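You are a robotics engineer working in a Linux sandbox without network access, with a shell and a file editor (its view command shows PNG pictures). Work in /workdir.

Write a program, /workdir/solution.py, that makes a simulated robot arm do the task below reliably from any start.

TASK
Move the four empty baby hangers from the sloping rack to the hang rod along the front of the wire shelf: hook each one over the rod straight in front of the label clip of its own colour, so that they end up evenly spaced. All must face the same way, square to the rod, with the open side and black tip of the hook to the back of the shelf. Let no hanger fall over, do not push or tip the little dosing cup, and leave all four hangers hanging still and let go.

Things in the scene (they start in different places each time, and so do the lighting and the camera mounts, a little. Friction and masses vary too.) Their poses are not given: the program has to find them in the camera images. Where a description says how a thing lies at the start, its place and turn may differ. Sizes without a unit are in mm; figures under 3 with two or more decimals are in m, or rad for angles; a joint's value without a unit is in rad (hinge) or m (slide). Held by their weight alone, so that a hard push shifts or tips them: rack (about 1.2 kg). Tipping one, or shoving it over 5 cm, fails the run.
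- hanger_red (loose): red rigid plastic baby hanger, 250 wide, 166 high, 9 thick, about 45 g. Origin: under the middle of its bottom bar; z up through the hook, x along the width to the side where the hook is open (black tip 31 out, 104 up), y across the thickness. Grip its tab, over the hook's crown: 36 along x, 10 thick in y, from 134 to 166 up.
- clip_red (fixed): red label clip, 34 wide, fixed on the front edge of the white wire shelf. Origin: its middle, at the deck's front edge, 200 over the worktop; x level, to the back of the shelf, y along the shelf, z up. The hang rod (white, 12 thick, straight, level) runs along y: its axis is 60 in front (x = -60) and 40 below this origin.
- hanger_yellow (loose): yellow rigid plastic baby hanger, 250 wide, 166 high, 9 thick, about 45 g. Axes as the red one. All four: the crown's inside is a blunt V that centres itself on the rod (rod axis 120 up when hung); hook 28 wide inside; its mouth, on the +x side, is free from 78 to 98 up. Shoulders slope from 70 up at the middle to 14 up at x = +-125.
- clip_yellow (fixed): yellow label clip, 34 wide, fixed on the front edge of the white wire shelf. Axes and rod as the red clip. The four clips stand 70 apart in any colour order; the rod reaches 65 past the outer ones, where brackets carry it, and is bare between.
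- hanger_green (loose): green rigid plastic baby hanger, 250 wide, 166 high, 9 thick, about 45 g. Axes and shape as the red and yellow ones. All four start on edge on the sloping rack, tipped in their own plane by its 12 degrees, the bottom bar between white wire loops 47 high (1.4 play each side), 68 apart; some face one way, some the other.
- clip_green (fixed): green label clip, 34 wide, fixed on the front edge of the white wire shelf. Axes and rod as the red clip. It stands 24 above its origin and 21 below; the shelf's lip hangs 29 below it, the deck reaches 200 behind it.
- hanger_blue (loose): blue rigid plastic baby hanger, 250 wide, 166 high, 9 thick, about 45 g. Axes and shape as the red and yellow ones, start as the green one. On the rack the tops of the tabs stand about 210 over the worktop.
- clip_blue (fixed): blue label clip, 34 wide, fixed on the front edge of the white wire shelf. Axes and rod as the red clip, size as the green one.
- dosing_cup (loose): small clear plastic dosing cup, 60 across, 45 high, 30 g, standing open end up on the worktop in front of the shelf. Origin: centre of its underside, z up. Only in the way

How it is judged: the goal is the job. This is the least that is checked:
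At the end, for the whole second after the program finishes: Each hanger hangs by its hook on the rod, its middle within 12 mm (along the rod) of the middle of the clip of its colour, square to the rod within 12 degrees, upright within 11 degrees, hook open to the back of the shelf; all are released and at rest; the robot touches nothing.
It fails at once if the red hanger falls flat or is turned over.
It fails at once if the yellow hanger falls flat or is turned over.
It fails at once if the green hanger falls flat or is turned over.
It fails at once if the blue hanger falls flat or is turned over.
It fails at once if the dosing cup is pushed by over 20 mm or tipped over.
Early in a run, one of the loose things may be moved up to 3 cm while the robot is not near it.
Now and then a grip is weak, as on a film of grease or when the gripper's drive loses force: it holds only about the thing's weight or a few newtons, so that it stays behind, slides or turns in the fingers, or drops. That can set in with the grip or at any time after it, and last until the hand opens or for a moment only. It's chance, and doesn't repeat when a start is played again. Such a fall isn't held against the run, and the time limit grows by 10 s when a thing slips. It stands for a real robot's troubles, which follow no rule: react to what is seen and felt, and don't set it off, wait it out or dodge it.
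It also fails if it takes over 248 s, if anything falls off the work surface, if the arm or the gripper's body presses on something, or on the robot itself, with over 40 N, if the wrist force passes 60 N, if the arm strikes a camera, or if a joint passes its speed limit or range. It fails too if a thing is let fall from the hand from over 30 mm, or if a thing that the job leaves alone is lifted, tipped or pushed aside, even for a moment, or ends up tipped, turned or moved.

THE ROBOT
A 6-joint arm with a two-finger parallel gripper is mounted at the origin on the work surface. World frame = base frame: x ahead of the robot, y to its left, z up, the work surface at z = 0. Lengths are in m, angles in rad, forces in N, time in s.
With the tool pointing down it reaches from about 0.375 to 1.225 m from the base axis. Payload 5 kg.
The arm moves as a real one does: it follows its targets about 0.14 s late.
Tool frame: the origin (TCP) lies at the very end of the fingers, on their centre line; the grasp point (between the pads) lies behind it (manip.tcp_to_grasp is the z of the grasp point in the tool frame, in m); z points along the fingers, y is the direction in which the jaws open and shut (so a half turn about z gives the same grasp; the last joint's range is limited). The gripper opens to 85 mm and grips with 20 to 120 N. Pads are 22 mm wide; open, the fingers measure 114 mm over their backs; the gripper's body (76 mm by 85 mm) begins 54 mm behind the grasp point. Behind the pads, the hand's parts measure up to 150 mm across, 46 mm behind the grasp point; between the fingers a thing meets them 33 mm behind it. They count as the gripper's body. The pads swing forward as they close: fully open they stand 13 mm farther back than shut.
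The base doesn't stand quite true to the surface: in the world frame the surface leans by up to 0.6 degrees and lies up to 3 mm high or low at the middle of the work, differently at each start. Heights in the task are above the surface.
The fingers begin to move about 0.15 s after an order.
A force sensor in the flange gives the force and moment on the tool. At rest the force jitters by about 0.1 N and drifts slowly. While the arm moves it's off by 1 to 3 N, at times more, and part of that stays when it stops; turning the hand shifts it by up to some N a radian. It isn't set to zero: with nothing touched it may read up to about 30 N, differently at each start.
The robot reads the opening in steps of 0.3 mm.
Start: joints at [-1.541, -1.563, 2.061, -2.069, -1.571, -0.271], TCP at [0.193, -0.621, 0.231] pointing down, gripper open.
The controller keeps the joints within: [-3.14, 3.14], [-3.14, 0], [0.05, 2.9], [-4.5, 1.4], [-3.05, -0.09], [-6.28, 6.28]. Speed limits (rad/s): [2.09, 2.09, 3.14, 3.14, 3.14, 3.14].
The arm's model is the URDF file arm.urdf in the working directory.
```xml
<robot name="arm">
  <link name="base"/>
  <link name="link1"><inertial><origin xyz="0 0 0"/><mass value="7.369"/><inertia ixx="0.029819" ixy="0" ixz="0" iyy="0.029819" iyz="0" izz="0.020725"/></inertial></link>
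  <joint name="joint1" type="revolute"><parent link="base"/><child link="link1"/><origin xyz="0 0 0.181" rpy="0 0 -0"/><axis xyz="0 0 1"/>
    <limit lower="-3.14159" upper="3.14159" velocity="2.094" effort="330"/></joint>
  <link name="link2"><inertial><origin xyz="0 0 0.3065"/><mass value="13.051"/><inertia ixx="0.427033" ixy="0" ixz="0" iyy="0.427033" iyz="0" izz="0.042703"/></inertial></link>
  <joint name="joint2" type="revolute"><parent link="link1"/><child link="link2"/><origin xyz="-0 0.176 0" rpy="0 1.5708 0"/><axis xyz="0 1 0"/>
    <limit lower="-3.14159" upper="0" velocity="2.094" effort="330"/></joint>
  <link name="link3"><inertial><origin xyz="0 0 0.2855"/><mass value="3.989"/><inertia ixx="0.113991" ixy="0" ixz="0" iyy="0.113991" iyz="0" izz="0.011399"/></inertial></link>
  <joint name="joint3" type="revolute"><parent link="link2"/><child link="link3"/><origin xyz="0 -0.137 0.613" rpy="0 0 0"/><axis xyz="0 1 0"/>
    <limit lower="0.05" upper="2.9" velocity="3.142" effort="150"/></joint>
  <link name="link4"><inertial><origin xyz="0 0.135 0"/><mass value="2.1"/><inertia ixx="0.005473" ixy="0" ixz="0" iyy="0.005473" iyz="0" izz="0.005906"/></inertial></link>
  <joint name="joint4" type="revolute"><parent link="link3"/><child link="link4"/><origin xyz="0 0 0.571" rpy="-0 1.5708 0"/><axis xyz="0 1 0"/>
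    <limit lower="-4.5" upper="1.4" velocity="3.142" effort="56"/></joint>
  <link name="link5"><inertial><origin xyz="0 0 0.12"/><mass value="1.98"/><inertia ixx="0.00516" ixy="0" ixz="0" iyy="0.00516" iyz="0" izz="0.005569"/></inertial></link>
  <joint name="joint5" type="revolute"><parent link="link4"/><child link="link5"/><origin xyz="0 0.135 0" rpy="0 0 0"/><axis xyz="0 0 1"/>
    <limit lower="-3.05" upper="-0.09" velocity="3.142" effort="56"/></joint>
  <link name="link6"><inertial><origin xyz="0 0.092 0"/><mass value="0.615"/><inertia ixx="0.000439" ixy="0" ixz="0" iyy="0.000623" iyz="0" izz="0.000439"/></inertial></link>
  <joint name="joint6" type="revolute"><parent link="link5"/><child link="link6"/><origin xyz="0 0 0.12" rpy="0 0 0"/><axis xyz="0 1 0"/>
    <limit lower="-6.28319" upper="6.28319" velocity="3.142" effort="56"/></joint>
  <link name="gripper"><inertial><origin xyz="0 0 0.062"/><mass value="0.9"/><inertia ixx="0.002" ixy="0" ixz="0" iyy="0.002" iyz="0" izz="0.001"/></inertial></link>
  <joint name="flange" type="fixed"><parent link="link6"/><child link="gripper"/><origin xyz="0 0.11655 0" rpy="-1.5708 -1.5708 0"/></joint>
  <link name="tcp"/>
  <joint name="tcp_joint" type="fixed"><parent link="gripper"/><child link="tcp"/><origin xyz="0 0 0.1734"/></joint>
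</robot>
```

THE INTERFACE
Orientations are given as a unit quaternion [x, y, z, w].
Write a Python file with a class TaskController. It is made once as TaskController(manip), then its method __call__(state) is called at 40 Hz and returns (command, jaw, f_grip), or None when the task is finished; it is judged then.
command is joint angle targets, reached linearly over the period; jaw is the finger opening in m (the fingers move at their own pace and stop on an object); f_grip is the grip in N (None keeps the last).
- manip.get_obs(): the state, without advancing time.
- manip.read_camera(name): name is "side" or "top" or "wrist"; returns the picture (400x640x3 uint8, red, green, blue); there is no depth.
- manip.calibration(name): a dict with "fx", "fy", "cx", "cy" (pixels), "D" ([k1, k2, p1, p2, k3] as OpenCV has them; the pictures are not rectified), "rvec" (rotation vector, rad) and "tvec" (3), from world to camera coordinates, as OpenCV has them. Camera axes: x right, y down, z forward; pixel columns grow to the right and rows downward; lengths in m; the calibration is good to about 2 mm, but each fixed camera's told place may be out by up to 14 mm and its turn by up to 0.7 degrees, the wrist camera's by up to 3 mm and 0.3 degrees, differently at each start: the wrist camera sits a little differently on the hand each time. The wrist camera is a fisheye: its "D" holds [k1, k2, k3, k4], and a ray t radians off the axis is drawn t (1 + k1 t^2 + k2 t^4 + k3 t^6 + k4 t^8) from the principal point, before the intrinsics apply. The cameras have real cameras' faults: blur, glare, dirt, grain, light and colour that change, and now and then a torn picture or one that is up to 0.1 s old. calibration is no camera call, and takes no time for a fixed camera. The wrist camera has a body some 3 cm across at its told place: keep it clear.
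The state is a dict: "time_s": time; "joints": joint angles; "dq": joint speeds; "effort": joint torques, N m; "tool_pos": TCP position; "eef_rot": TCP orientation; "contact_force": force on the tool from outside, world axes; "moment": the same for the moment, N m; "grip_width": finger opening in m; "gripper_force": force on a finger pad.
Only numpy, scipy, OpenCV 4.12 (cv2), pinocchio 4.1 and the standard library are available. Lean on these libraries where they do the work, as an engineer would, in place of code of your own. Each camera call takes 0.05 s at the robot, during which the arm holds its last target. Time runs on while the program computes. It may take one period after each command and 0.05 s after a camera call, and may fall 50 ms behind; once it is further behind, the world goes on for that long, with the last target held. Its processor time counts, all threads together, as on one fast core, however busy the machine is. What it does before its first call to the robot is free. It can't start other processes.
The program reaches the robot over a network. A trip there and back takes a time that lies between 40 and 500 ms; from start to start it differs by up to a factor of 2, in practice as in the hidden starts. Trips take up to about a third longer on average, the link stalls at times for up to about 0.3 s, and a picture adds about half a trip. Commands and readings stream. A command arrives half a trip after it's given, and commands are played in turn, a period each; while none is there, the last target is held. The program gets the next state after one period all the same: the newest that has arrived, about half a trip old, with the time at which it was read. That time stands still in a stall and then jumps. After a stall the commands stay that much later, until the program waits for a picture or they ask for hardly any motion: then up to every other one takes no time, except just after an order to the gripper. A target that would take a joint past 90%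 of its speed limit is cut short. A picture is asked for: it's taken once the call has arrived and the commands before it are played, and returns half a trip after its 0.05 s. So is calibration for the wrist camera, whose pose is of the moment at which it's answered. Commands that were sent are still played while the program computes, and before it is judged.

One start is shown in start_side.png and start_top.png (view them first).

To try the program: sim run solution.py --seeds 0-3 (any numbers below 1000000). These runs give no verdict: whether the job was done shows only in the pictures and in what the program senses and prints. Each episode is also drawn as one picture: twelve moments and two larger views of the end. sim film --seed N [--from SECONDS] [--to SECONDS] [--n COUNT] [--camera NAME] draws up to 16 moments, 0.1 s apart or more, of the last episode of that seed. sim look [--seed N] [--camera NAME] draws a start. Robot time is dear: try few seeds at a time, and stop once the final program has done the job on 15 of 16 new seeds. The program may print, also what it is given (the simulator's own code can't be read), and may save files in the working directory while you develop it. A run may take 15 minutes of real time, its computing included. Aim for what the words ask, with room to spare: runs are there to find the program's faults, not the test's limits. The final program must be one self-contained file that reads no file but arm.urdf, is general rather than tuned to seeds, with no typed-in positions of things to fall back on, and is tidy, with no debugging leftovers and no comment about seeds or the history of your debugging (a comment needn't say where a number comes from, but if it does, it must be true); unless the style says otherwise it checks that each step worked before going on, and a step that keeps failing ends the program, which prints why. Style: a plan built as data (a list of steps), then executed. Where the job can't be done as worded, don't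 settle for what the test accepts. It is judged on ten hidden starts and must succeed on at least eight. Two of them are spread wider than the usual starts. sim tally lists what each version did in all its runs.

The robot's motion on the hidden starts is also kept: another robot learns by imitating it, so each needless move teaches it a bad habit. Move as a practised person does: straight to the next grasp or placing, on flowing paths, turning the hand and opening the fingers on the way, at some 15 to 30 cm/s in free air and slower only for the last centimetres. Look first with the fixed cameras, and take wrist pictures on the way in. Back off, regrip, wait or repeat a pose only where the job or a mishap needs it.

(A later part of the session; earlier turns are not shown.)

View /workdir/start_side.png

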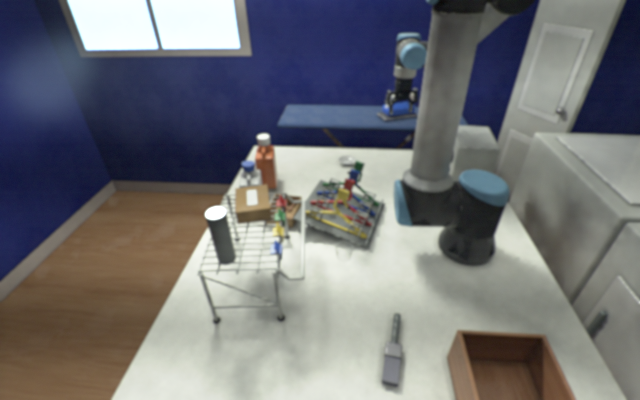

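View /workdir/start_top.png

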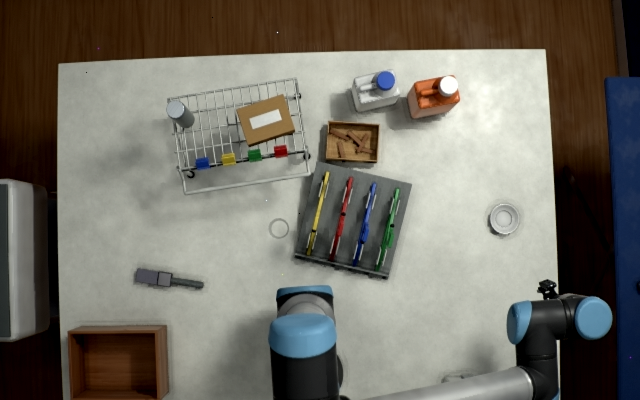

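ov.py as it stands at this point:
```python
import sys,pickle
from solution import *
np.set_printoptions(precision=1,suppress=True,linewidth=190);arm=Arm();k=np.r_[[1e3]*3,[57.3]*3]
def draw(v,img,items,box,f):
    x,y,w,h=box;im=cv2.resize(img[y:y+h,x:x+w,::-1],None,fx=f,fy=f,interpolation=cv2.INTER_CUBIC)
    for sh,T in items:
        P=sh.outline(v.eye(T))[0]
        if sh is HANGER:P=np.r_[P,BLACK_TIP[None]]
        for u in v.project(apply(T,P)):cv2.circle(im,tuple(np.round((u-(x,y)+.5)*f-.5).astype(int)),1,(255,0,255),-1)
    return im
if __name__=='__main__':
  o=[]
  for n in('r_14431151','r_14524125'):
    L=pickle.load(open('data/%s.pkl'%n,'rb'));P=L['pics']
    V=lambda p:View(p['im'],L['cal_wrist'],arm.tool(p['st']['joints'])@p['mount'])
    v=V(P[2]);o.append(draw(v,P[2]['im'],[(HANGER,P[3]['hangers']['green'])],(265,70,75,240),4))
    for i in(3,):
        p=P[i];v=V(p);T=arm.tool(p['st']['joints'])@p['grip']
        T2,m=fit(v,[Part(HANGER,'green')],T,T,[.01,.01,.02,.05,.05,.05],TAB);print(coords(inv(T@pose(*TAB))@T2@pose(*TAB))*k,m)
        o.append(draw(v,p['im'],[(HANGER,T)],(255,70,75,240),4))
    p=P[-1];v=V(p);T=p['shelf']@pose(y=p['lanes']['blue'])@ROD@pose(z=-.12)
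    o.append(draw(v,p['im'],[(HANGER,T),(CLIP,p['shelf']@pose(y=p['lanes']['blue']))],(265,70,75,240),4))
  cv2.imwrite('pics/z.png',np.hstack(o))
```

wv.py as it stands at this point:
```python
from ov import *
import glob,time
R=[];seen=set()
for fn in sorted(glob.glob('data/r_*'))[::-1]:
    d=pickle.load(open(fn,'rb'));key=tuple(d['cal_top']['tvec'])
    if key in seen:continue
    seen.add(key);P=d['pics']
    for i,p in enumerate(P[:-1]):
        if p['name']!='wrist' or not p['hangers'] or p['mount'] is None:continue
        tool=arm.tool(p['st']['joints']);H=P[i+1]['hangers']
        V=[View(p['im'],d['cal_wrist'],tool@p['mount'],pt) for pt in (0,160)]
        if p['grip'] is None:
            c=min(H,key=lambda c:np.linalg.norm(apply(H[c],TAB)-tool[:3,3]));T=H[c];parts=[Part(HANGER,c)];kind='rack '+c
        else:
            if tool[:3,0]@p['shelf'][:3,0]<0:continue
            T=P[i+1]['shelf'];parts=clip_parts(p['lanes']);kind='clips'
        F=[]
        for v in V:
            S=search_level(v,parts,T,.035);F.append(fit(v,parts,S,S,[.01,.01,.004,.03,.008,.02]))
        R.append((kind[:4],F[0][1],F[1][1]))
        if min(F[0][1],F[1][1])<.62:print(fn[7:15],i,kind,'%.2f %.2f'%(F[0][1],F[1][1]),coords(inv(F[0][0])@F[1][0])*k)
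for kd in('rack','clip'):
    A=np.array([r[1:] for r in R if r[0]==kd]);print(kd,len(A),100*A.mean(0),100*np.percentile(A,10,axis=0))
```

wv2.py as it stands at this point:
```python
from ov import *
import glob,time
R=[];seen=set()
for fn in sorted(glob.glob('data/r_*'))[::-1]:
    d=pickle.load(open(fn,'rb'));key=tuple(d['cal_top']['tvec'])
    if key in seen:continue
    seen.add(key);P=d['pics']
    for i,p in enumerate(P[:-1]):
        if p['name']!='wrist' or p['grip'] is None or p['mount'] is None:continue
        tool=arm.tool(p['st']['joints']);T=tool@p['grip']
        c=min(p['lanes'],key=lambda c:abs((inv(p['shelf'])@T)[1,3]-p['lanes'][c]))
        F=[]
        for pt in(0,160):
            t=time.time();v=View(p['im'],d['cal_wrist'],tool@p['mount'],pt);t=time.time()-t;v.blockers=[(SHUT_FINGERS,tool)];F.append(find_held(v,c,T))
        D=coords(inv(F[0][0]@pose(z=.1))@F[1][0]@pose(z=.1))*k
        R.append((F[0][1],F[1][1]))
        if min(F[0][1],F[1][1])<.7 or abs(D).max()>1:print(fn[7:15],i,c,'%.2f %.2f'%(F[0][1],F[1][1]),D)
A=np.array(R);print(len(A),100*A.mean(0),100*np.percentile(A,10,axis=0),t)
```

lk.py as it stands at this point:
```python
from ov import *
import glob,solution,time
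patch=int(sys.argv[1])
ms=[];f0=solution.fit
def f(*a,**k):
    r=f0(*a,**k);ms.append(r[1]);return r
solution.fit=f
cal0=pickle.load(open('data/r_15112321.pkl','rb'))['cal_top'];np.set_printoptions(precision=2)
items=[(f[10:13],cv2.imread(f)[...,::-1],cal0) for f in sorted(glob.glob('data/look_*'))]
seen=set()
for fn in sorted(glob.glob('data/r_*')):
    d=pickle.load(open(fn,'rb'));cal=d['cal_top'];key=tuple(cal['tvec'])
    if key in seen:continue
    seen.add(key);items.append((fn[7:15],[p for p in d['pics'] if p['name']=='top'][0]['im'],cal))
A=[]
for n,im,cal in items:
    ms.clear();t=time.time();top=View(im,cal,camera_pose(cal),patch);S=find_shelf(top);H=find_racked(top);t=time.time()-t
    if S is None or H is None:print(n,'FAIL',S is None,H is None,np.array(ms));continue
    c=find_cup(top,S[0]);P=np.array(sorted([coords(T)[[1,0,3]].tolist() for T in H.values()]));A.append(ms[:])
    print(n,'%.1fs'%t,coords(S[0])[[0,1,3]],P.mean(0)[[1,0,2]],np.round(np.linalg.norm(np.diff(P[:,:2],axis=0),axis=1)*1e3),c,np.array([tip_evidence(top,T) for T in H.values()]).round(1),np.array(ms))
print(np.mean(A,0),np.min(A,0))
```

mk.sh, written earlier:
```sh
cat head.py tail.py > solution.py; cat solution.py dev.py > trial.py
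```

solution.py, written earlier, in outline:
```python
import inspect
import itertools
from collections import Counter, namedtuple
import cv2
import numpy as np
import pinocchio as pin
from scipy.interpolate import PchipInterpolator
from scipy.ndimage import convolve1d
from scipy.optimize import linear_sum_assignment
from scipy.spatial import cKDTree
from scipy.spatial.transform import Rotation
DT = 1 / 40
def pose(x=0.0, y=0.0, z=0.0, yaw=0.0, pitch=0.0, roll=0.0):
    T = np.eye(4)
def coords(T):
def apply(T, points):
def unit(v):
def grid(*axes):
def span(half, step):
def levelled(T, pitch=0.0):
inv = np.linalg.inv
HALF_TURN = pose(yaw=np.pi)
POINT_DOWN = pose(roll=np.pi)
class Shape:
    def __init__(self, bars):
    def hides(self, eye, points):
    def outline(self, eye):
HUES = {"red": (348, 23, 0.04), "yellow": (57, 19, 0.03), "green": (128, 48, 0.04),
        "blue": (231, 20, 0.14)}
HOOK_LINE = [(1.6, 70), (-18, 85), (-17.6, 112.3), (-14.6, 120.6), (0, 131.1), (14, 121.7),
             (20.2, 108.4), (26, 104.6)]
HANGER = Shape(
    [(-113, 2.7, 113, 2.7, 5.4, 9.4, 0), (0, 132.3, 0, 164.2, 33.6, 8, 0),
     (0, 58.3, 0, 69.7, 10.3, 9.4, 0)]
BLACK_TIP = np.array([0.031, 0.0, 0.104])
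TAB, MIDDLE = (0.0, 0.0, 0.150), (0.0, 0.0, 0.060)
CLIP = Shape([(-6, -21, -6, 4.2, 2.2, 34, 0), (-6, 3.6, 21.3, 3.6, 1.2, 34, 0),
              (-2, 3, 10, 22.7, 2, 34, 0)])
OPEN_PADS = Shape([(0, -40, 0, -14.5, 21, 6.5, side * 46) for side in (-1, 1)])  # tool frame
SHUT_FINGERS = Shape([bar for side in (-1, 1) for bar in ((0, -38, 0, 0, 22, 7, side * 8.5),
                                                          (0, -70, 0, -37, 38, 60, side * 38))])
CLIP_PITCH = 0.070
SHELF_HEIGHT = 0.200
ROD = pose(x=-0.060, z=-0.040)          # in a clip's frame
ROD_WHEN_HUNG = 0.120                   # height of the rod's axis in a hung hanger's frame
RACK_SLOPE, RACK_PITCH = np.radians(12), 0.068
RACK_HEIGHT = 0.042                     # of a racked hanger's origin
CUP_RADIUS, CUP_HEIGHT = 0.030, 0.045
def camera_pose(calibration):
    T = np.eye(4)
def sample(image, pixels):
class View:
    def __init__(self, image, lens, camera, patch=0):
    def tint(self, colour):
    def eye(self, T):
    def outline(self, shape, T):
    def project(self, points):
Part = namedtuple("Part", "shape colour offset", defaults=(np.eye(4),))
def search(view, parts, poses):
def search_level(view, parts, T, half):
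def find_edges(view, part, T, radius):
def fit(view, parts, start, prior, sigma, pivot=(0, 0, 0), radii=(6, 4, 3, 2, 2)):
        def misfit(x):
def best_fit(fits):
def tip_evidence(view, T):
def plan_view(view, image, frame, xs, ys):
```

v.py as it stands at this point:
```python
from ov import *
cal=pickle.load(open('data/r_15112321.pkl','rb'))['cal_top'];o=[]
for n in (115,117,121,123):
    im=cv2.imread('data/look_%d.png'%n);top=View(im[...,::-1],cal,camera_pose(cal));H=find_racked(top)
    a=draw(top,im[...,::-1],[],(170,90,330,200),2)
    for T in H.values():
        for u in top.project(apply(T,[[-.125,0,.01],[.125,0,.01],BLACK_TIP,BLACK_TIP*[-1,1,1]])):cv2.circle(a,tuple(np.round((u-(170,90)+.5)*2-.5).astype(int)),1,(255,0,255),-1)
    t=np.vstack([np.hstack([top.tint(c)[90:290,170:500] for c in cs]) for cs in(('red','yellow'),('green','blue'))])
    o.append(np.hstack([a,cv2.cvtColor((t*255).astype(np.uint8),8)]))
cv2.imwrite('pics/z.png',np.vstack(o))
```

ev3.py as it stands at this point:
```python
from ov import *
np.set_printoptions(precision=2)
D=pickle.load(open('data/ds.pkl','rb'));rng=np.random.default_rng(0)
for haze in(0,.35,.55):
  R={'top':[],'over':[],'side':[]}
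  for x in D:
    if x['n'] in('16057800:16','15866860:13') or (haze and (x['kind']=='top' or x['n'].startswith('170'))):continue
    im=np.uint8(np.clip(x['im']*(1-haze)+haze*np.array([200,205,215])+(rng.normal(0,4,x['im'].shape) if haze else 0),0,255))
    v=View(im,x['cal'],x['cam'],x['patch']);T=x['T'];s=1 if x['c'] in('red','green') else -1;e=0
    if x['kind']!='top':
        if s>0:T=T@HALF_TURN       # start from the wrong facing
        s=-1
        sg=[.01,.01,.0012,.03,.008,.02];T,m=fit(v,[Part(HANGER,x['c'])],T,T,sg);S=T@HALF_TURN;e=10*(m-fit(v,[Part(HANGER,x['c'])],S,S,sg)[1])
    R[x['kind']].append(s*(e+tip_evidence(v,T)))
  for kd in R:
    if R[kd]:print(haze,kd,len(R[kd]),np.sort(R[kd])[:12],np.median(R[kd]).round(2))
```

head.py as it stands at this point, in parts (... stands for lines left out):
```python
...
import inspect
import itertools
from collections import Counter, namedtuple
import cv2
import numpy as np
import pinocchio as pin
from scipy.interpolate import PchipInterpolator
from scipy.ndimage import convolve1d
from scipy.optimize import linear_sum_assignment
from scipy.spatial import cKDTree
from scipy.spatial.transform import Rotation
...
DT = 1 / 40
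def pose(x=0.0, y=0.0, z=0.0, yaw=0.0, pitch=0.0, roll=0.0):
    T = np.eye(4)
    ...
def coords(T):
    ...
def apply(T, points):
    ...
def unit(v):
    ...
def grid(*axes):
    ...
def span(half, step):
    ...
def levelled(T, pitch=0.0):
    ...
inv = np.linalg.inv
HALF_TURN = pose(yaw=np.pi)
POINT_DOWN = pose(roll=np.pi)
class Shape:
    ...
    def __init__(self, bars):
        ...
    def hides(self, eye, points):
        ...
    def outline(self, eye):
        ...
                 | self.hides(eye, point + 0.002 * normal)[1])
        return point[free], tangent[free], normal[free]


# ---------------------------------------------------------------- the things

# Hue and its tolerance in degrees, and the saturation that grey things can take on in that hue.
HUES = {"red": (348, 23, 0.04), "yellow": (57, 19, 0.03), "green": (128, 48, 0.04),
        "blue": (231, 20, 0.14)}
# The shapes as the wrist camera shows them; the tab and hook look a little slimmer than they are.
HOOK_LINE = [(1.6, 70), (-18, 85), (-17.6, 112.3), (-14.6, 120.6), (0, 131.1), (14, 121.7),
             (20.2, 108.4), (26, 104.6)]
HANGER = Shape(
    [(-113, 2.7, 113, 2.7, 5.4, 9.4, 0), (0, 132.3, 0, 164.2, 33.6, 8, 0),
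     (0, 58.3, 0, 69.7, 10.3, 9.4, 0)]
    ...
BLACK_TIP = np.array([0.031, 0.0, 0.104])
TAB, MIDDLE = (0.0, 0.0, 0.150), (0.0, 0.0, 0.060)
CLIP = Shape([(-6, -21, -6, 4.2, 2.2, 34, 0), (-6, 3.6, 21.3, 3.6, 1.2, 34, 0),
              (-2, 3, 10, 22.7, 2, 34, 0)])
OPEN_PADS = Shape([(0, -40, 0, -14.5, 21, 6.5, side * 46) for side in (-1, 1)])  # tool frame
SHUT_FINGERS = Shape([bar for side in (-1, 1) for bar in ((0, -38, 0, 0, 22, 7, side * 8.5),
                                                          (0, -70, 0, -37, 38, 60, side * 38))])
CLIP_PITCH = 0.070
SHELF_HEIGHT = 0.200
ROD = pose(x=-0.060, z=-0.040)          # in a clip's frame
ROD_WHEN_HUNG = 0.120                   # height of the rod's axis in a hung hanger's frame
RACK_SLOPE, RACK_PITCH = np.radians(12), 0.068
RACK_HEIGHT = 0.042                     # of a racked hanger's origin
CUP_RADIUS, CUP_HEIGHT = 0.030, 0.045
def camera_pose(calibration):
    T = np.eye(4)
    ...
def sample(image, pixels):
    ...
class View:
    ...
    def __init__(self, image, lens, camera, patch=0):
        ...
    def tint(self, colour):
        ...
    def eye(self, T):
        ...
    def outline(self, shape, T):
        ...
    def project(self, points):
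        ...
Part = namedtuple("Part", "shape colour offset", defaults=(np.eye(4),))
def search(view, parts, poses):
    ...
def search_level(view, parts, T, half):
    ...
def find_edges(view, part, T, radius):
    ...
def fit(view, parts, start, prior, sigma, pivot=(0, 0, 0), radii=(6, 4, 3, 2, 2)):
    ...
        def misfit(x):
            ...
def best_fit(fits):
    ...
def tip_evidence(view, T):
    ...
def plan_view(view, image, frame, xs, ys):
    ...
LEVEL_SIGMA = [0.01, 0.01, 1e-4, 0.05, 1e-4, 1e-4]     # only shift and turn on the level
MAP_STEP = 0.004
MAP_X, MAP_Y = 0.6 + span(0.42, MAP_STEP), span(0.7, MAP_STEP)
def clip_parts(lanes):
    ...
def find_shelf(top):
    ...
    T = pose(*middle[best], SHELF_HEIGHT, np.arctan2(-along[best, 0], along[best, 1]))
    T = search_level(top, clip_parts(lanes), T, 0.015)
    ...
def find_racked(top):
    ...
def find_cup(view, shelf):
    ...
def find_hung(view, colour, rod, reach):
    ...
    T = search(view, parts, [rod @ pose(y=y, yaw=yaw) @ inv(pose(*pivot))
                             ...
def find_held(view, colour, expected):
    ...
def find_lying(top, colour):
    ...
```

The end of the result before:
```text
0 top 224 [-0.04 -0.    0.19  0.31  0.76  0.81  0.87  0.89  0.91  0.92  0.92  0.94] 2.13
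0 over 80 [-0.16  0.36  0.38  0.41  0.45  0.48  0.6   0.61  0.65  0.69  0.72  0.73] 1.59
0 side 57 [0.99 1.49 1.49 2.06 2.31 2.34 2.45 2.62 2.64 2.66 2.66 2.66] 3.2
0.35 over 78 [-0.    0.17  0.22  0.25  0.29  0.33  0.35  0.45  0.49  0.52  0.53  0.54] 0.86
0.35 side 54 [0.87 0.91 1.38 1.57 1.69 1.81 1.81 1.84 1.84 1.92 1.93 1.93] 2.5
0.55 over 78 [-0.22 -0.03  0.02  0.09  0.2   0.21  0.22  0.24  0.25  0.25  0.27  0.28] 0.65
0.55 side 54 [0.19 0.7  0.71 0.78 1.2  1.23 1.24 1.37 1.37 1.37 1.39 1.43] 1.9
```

```bash
cd /workdir && awk 'length>100' solution.py; sim run solution.py --seeds 28 && sim run solution.py --seeds 32-36
```

```text
seed 28: ran (69.58 s, 1.75 s of it while the program computed)
  peaks (forces smoothed over 0.04 s; joint_speed as a share of its limit): {'wrist_N': 2.21, 'joint_speed': 0.78}
  printed:
    The green hanger hangs +2 mm from its clip, turned -0 and tilted +1 degrees.
    The red hanger hangs +2 mm from its clip, turned -0 and tilted -0 degrees.
    The blue hanger hangs +2 mm from its clip, turned -0 and tilted -0 degrees.
    Step approach yellow failed: it is not where it was last seen.
    All four hangers hang on the rod.
seed 28 drawn, picture: /workdir/pics/film_54_28.png
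1 run
seed 32: ran (54.86 s, 0.97 s of it while the program computed)
  peaks (forces smoothed over 0.04 s; joint_speed as a share of its limit): {'wrist_N': 2.84, 'joint_speed': 0.63}
  printed:
    The green hanger hangs +3 mm from its clip, turned +0 and tilted -0 degrees.
    The red hanger hangs +1 mm from its clip, turned -0 and tilted +0 degrees.
    The yellow hanger hangs +2 mm from its clip, turned +0 and tilted +1 degrees.
    The blue hanger hangs +2 mm from its clip, turned +0 and tilted -1 degrees.
    All four hangers hang on the rod.
seed 33: ran (54.79 s, 1.14 s of it while the program computed)
  peaks (forces smoothed over 0.04 s; joint_speed as a share of its limit): {'wrist_N': 1.88, 'joint_speed': 0.6}
  printed:
    The red hanger hangs +1 mm from its clip, turned -0 and tilted +1 degrees.
    The green hanger hangs +1 mm from its clip, turned -0 and tilted +1 degrees.
    The blue hanger hangs +1 mm from its clip, turned +0 and tilted +2 degrees.
    The yellow hanger hangs +1 mm from its clip, turned -0 and tilted -1 degrees.
    All four hangers hang on the rod.
seed 34: ran (53.71 s, 0.98 s of it while the program computed)
  peaks (forces smoothed over 0.04 s; joint_speed as a share of its limit): {'wrist_N': 2.82, 'joint_speed': 0.73}
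  printed:
    The green hanger hangs +1 mm from its clip, turned +1 and tilted +0 degrees.
    The red hanger hangs +1 mm from its clip, turned +0 and tilted +1 degrees.
    The yellow hanger hangs +2 mm from its clip, turned +1 and tilted +1 degrees.
    The blue hanger hangs +1 mm from its clip, turned +0 and tilted -0 degrees.
    All four hangers hang on the rod.
seed 35: ran (56.23 s, 1.23 s of it while the program computed)
  peaks (forces smoothed over 0.04 s; joint_speed as a share of its limit): {'wrist_N': 2.54, 'joint_speed': 0.59}
  printed:
    The green hanger hangs +2 mm from its clip, turned -1 and tilted +1 degrees.
    The red hanger hangs +4 mm from its clip, turned -0 and tilted +1 degrees.
    The blue hanger hangs +3 mm from its clip, turned -0 and tilted +3 degrees.
    The yellow hanger hangs +2 mm from its clip, turned +0 and tilted -1 degrees.
    All four hangers hang on the rod.
seed 36: ran (50.61 s, 1.07 s of it while the program computed)
  peaks (forces smoothed over 0.04 s; joint_speed as a share of its limit): {'wrist_N': 2.1, 'joint_speed': 0.74}
  printed:
    The green hanger hangs +3 mm from its clip, turned +0 and tilted +1 degrees.
    The red hanger hangs +3 mm from its clip, turned +0 and tilted -0 degrees.
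    The cup is under the blue hanger's place: its bar will rest on the rim.
    The blue hanger hangs +1 mm from its clip, turned -0 and tilted +4 degrees.
    The yellow hanger hangs +2 mm from its clip, turned +1 and tilted -1 degrees.
    All four hangers hang on the rod.
seed 32 drawn, picture: /workdir/pics/film_59_32.png
seed 33 drawn, picture: /workdir/pics/film_59_33.png
seed 34 drawn, picture: /workdir/pics/film_59_34.png
seed 35 drawn, picture: /workdir/pics/film_59_35.png
seed 36 drawn, picture: /workdir/pics/film_59_36.png
5 run
```

View /workdir/pics/film_54_28.png

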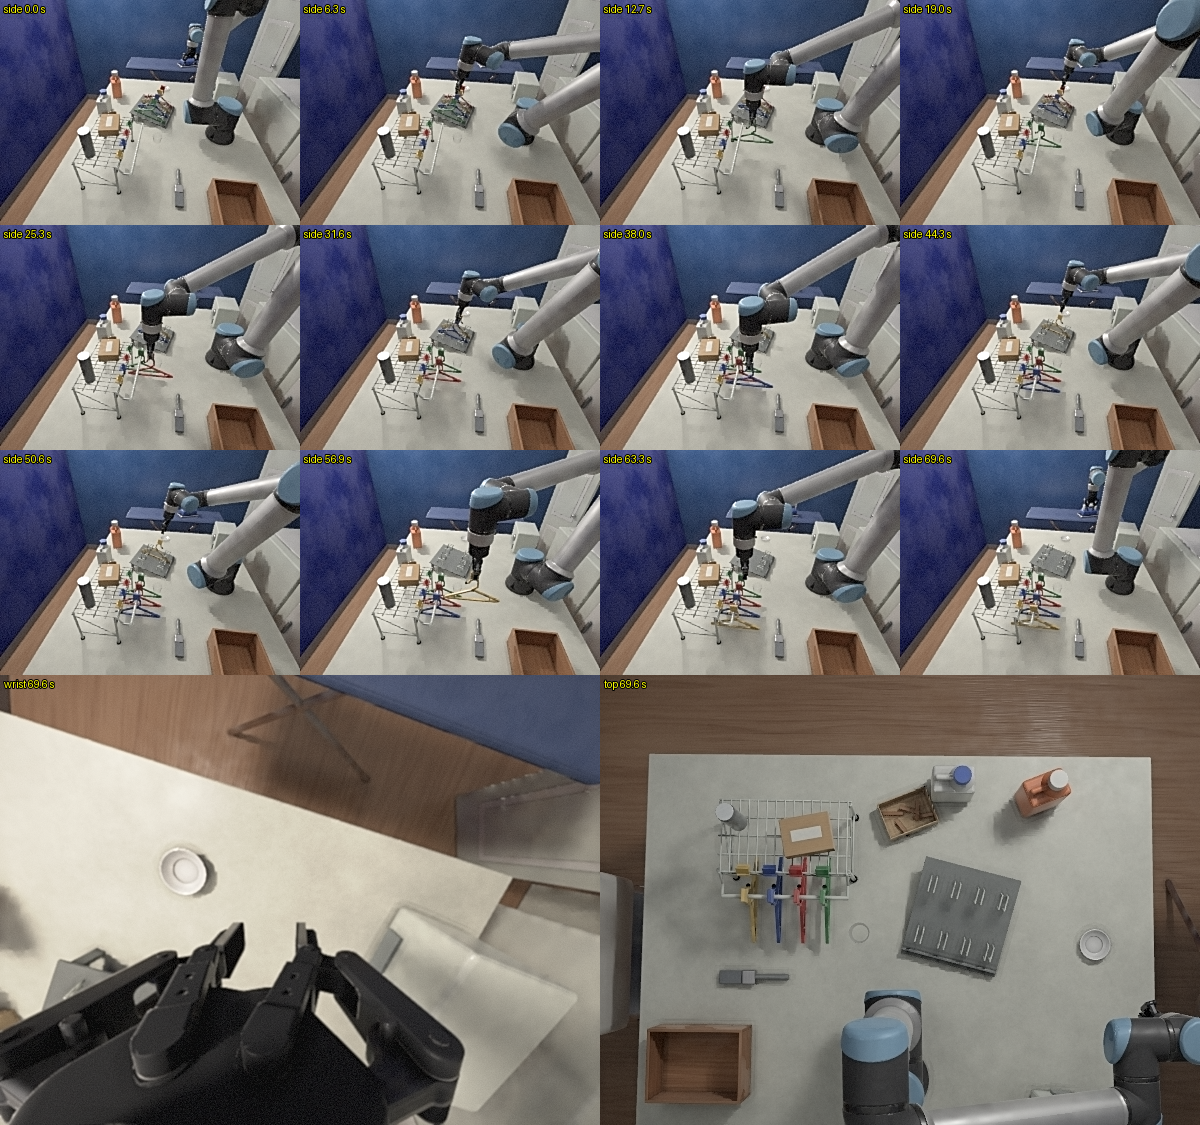

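```bash
cd /workdir && sim run trial.py --seeds 28 && export OMP_NUM_THREADS=1 && cat > ty.py <<'E'
from ov import *
import glob
d=pickle.load(open(sorted(glob.glob('data/r_*'),key=__import__('os').path.getmtime)[-1],'rb'));P=d['pics'];o=[]
np.set_printoptions(precision=2)
for i,p in enumerate(P):
    if p['name']!='wrist' or i<14:continue
    tool=arm.tool(p['st']['joints']);T=p['hangers']['yellow'] if p['grip'] is None else tool@p['grip']
    V=[View(p['im'],d['cal_wrist'],tool@p['mount'],pt) for pt in(0,160,100,60)];parts=[Part(HANGER,'yellow')];M=[]
    for v in V:
        S=search_level(v,parts,T,.02);M.append(fit(v,parts,S,S,[.01,.01,.002,.03,.008,.02])[1])
    print(i,p['grip'] is None,np.array(M))
    o.append(np.hstack([p['im'][40:320,220:380,::-1]]+[np.uint8(255*v.tint('yellow')[40:320,220:380,None].repeat(3,2)) for v in V]))
cv2.imwrite('pics/z.png',np.vstack(o[:5]))
E
python3 ty.py
```

View /workdir/pics/z.png

```text
seed 28: ran (81.78 s, 2.52 s of it while the program computed)
  peaks (forces smoothed over 0.04 s; joint_speed as a share of its limit): {'wrist_N': 2.41, 'joint_speed': 0.78}
  printed:
    The green hanger hangs +2 mm from its clip, turned -0 and tilted +1 degrees.
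    The red hanger hangs +2 mm from its clip, turned -0 and tilted -0 degrees.
    The blue hanger hangs +2 mm from its clip, turned -0 and tilted +0 degrees.
    Step approach yellow failed: it is not where it was last seen.
    Step approach yellow failed: it is not where it was last seen.
    All four hangers hang on the rod.
    log r_17464788
seed 28 drawn, picture: /workdir/pics/film_60_28.png
1 run
15 True [0.75 0.75 0.76 0.77]
16 False [0.35 0.26 0.24 0.24]
17 True [0.4  0.3  0.27 0.29]
19 True [0.25 0.23 0.23 0.22]
20 True [0.21 0.3  0.26 0.29]
22 True [0. 0. 0. 0.]
```

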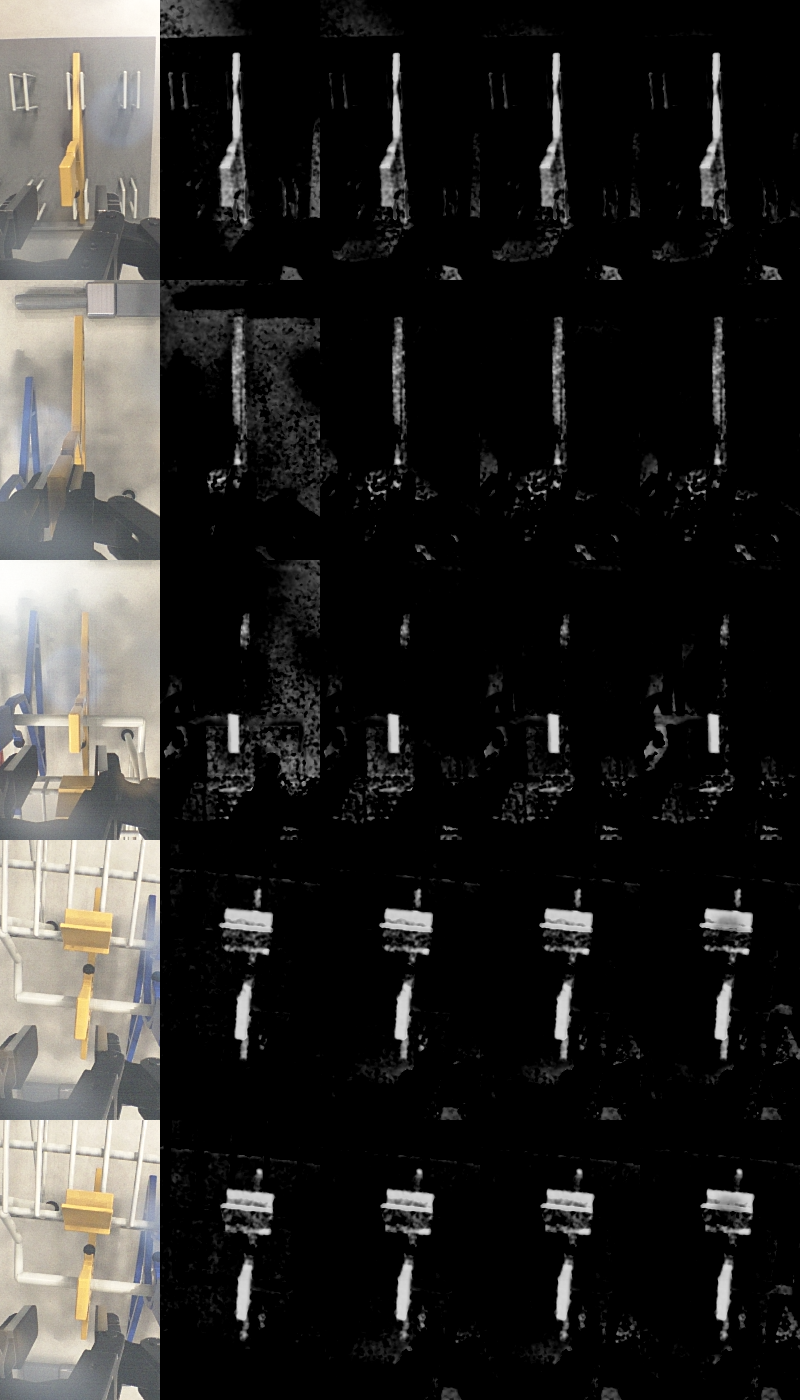

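```bash
cd /workdir && export OMP_NUM_THREADS=1; cat > hu.py <<'E'
from ov import *
import solution
D=pickle.load(open('data/ds.pkl','rb'));R={}
for x in D:
    v=View(x['im'],x['cal'],x['cam'],x['patch']);P=HANGER.edges[::3,0]*(1,0,1);u=v.project(apply(x['T'],P))[:,None]
    h,s=sample(v.hue,np.round(u)).ravel(),sample(v.saturation,np.round(u)).ravel();h=h[s>np.percentile(s,50)]
    h=(h-HUES[x['c']][0]+180)%360-180+HUES[x['c']][0];R.setdefault((x['kind']=='top',x['c']),[]).append(np.percentile(h,[20,50,80]))
for kx in sorted(R):A=np.array(R[kx]);print(kx,HUES[kx[1]],'p20',np.percentile(A[:,0],[0,5,50]),'med',np.percentile(A[:,1],[0,5,50,95,100]),'p80',np.percentile(A[:,2],[50,95,100]))
d=pickle.load(open('data/r_17464788.pkl','rb'));P=d['pics'];cal=d['cal_top']
S,l=find_shelf(View(P[1]['im'],cal,camera_pose(cal),60));o=[]
for i in(18,21):
    v=View(P[i]['im'],cal,camera_pose(cal),60)
    for reach,y in((.16,0),(.03,l['yellow'])):
        T,m=find_hung(v,'yellow',S@pose(y=y)@ROD,reach);print(i,m,coords(inv(S@pose(y=l['yellow'])@ROD)@T@pose(z=.12))*k,(inv(S)@T)[1,3]-l['yellow'])
for i in (15,16,17,19):
    p=P[i];v=View(p['im'],d['cal_wrist'],np.eye(4));h=v.hue[40:320,280:320][v.saturation[40:320,280:320]>.25];print(i,np.percentile(h,[10,30,50,70,90]))
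E
python3 hu.py
```

```text
(False, 'blue') (231, 20, 0.14) p20 [218.1 218.4 223.7] med [222.3 222.4 224.4 227.1 228.6] p80 [225.5 229.3 234.3]
(False, 'green') (128, 48, 0.04) p20 [100.1 123.4 129.4] med [123.7 127.6 132.  139.2 160.8] p80 [135.9 145.4 173.5]
(False, 'red') (348, 23, 0.04) p20 [350.  350.2 358.7] med [352.7 352.9 359.9 361.4 361.6] p80 [360.8 362.1 362.9]
(False, 'yellow') (57, 19, 0.03) p20 [34.9 40.  44.9] med [37.6 42.2 46.9 58.1 59.6] p80 [50.5 60.  61.2]
(True, 'blue') (231, 20, 0.14) p20 [213.6 223.2 226. ] med [217.1 224.3 227.  240.1 241.6] p80 [228.6 244.9 252. ]
(True, 'green') (128, 48, 0.04) p20 [ 77.1 105.2 129.4] med [ 89.4 117.  131.  143.2 165.5] p80 [133.5 148.3 169.3]
(True, 'red') (348, 23, 0.04) p20 [339.1 352.4 358.5] med [342.1 354.9 359.4 362.6 364. ] p80 [360.7 364.7 365.8]
(True, 'yellow') (57, 19, 0.03) p20 [31.1 38.6 45.9] med [37.4 40.6 48.  55.9 57.6] p80 [49.7 58.6 62. ]
18 0.3689839572192513 [ 0.1  8.1 -0.   4.8 -0.2  0.6] 0.009284739781993817
18 0.3689839572192513 [ 0.1  8.1 -0.   4.8 -0.2  0.6] 0.009284739782069756
21 0.39487179487179486 [-0.5  7.5 -0.1  4.1 -0.1  0.4] 0.008235126529231501
21 0.39487179487179486 [-0.5  7.5 -0.1  4.1 -0.1  0.4] 0.008235126529162723
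15 [35.9 37.6 38.8 40.2 44.6]
16 [35.5 36.9 37.8 38.5 39.6]
17 [33.7 35.4 37.  40.1 46.9]
19 [34.9 37.4 39.9 44.5 48.4]
```

```bash
cd /workdir && export OMP_NUM_THREADS=1 OPENBLAS_NUM_THREADS=1; python3 wv.py > b0.txt; python3 wv2.py | grep -v 14517614 > c0.txt; sed -i 's/"yellow": (57, 19, 0.03)/"yellow": (51, 23, 0.03)/' head.py; sh mk.sh; (python3 lk.py 60 > a2.txt &  python3 wv.py >b1.txt & python3 wv2.py | grep -v 14517614 >c1.txt; wait); tail -n 20 b0.txt b1.txt c0.txt c1.txt; grep FAIL a2.txt; tail -1 a2.txt; diff <(cut -c1-75 a1.txt | sed 's/ 0\.[0-9]s//'|cut -c1-42) <(cut -c1-75 a2.txt| sed 's/ 0\.[0-9]s//'|cut -c1-42) | grep '^[<>]'; python3 hu.py | tail -8|head -4; python3 ty.py; python3 ev3.py
```

```text
==> b0.txt <==
17464788 7 clips 0.52 0.55 [-0.1  0.1 -0.4 -0.1 -0.4  0.5]
17464788 12 rack yellow 0.43 0.47 [-0.2 -0.1  0.3  0.   0.   0. ]
17464788 13 rack yellow 0.39 0.34 [-0.   0.5 -0.   0.2  0.   0.2]
17464788 17 rack yellow 0.41 0.34 [ 0.7 -7.8  1.1 -3.2 -0.4 -2. ]
17464788 19 rack yellow 0.26 0.22 [ 0.1  1.5  0.2  0.2 -0.   0.7]
17464788 20 rack yellow 0.21 0.33 [  2.7  -2.8 -15.2   2.2   0.3  -0.5]
16057800 15 clips 0.31 0.28 [ 1.5  0.8 -0.8 -0.4  0.  -0.2]
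15866860 12 clips 0.00 0.00 [0. 0. 0. 0. 0. 0.]
15665916 9 rack green 0.34 0.54 [-1.1  1.7 -2.7  0.2  0.2 -0.4]
15665916 14 rack yellow 0.24 0.30 [ 0.3  0.7 -0.9  0.5 -0.3 -0.1]
14517614 1 rack blue 0.00 0.08 [-3.9  0.5  0.2 -1.   0.1 -0. ]
14517614 4 clips 0.00 0.00 [0. 0. 0. 0. 0. 0.]
14517614 6 clips 0.00 0.00 [0. 0. 0. 0. 0. 0.]
rack 88 [84.2 84.9] [66.5 69.7]
clip 63 [73.  74.8] [67.3 69.5]

==> b1.txt <==
17464788 19 rack yellow 0.20 0.20 [-0.  -0.4 -0.3 -0.3  0.  -0.2]
17464788 20 rack yellow 0.21 0.21 [ 0.   0.5  0.5  0.3 -0.   0.4]
16057800 15 clips 0.30 0.28 [ 1.3  1.2 -0.6 -0.1  0.   0. ]
15866860 12 clips 0.00 0.00 [0. 0. 0. 0. 0. 0.]
15665916 9 rack green 0.34 0.54 [-1.1  1.7 -2.7  0.2  0.2 -0.4]
15665916 14 rack yellow 0.56 0.55 [-0.2  0.1 -0.3  0.   0.   0.1]
14517614 1 rack blue 0.00 0.08 [-3.9  0.5  0.2 -1.   0.1 -0. ]
14517614 4 clips 0.00 0.00 [0. 0. 0. 0. 0. 0.]
14517614 6 clips 0.00 0.00 [0. 0. 0. 0. 0. 0.]
rack 88 [85.8 86.5] [71.6 73.4]
clip 63 [72.4 75. ] [66.5 69.8]

==> c0.txt <==
17464788 10 blue 0.80 0.87 [ 0.2 -0.  -2.   0.   0.5  0. ]
16057800 4 red 0.88 0.91 [-0.3  0.  -4.   0.  -0.5  0. ]
15866860 12 yellow 0.59 0.65 [ 0.2 -0.  -0.   0.   0.1  0. ]
15765971 6 yellow 0.55 0.55 [-0.   0.   0.1  0.  -0.1 -0. ]
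15665916 12 yellow 0.84 0.84 [-0.4  0.   2.2  0.  -0.6  0. ]
15347218 11 green 0.87 0.85 [ 0.2 -0.   1.2  0.   0.2  0. ]
15347218 17 yellow 0.87 0.90 [ 0.2 -0.   1.7  0.   0.3 -0. ]
15117661 13 blue 0.80 0.77 [-1.5 -0.  -0.1  0.  -1.  -0. ]
85 [79.7 79.9] [49.  49.5] 0.013372182846069336

==> c1.txt <==
17464788 10 blue 0.80 0.87 [ 0.2 -0.  -2.   0.   0.5  0. ]
16057800 4 red 0.88 0.91 [-0.3  0.  -4.   0.  -0.5  0. ]
15866860 12 yellow 0.59 0.65 [ 0.2 -0.  -0.   0.   0.1  0. ]
15765971 6 yellow 0.55 0.55 [-0.   0.   0.1  0.  -0.1 -0. ]
15347218 11 green 0.87 0.85 [ 0.2 -0.   1.2  0.   0.2  0. ]
15117661 13 blue 0.80 0.77 [-1.5 -0.  -0.1  0.  -1.  -0. ]
85 [79.9 80.1] [49.  49.5] 0.012994766235351562
[0.87 0.86 0.83 0.85 0.82] [0.76 0.6  0.4  0.48 0.54]
< 103 [0.62 0.2  0.09] [ 0.57 -0.15 -0.14] [
> 103 [0.62 0.2  0.1 ] [ 0.57 -0.15 -0.14] [
< 107 [0.55 0.28 0.26] [ 0.38 -0.29 -0.35] [
> 107 [0.55 0.28 0.26] [ 0.38 -0.29 -0.34] [
< 114 [0.67 0.19 0.23] [ 0.58 -0.14 -0.35] [
< 115 [0.61 0.28 0.31] [ 0.43 -0.24 -0.04] [
> 114 [0.67 0.19 0.23] [ 0.59 -0.14 -0.35] [
> 115 [0.61 0.28 0.3 ] [ 0.43 -0.24 -0.04] [
< [0.87 0.86 0.82 0.85 0.82] [0.76 0.6  0.28
> 17014519 [0.56 0.32 0.01] [ 0.47 -0.17 -0.
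> [0.87 0.86 0.83 0.85 0.82] [0.76 0.6  0.4 
18 0.6417910447761194 [-1.8  1.7 -0.4 -0.7  0.8 -0.3] 0.0010216397639709884
18 0.6417910447761194 [-1.8  1.7 -0.4 -0.7  0.8 -0.3] 0.0010216397639709884
21 0.6432160804020101 [-1.9  1.4 -0.4 -0.7  0.9 -0.2] 0.0009873227314167454
21 0.6432160804020101 [-1.9  1.4 -0.4 -0.7  0.9 -0.2] 0.0009873227314167454
15 True [0.82 0.84 0.84 0.82]
16 False [0.46 0.46 0.47 0.47]
17 True [0.7  0.62 0.66 0.72]
19 True [0.2  0.21 0.21 0.2 ]
20 True [0.2  0.21 0.21 0.19]
22 True [0. 0. 0. 0.]
0 top 224 [-0.04 -0.    0.19  0.31  0.76  0.81  0.87  0.89  0.91  0.92  0.92  0.94] 2.13
0 over 80 [-0.16  0.37  0.41  0.42  0.48  0.65  0.72  0.73  0.73  0.76  0.76  0.78] 1.6
0 side 57 [0.99 1.49 1.57 1.99 2.06 2.34 2.45 2.53 2.58 2.62 2.64 2.66] 3.2
0.35 over 78 [-0.    0.17  0.22  0.25  0.29  0.33  0.35  0.39  0.44  0.53  0.57  0.62] 0.84
0.35 side 54 [0.87 0.91 1.5  1.57 1.69 1.8  1.84 1.88 1.88 1.92 1.93 1.93] 2.57
0.55 over 78 [-0.22 -0.03  0.02  0.09  0.2   0.21  0.22  0.24  0.25  0.25  0.27  0.28] 0.64
0.55 side 54 [0.19 0.7  0.71 0.78 1.13 1.2  1.23 1.24 1.37 1.37 1.45 1.49] 2.01
```

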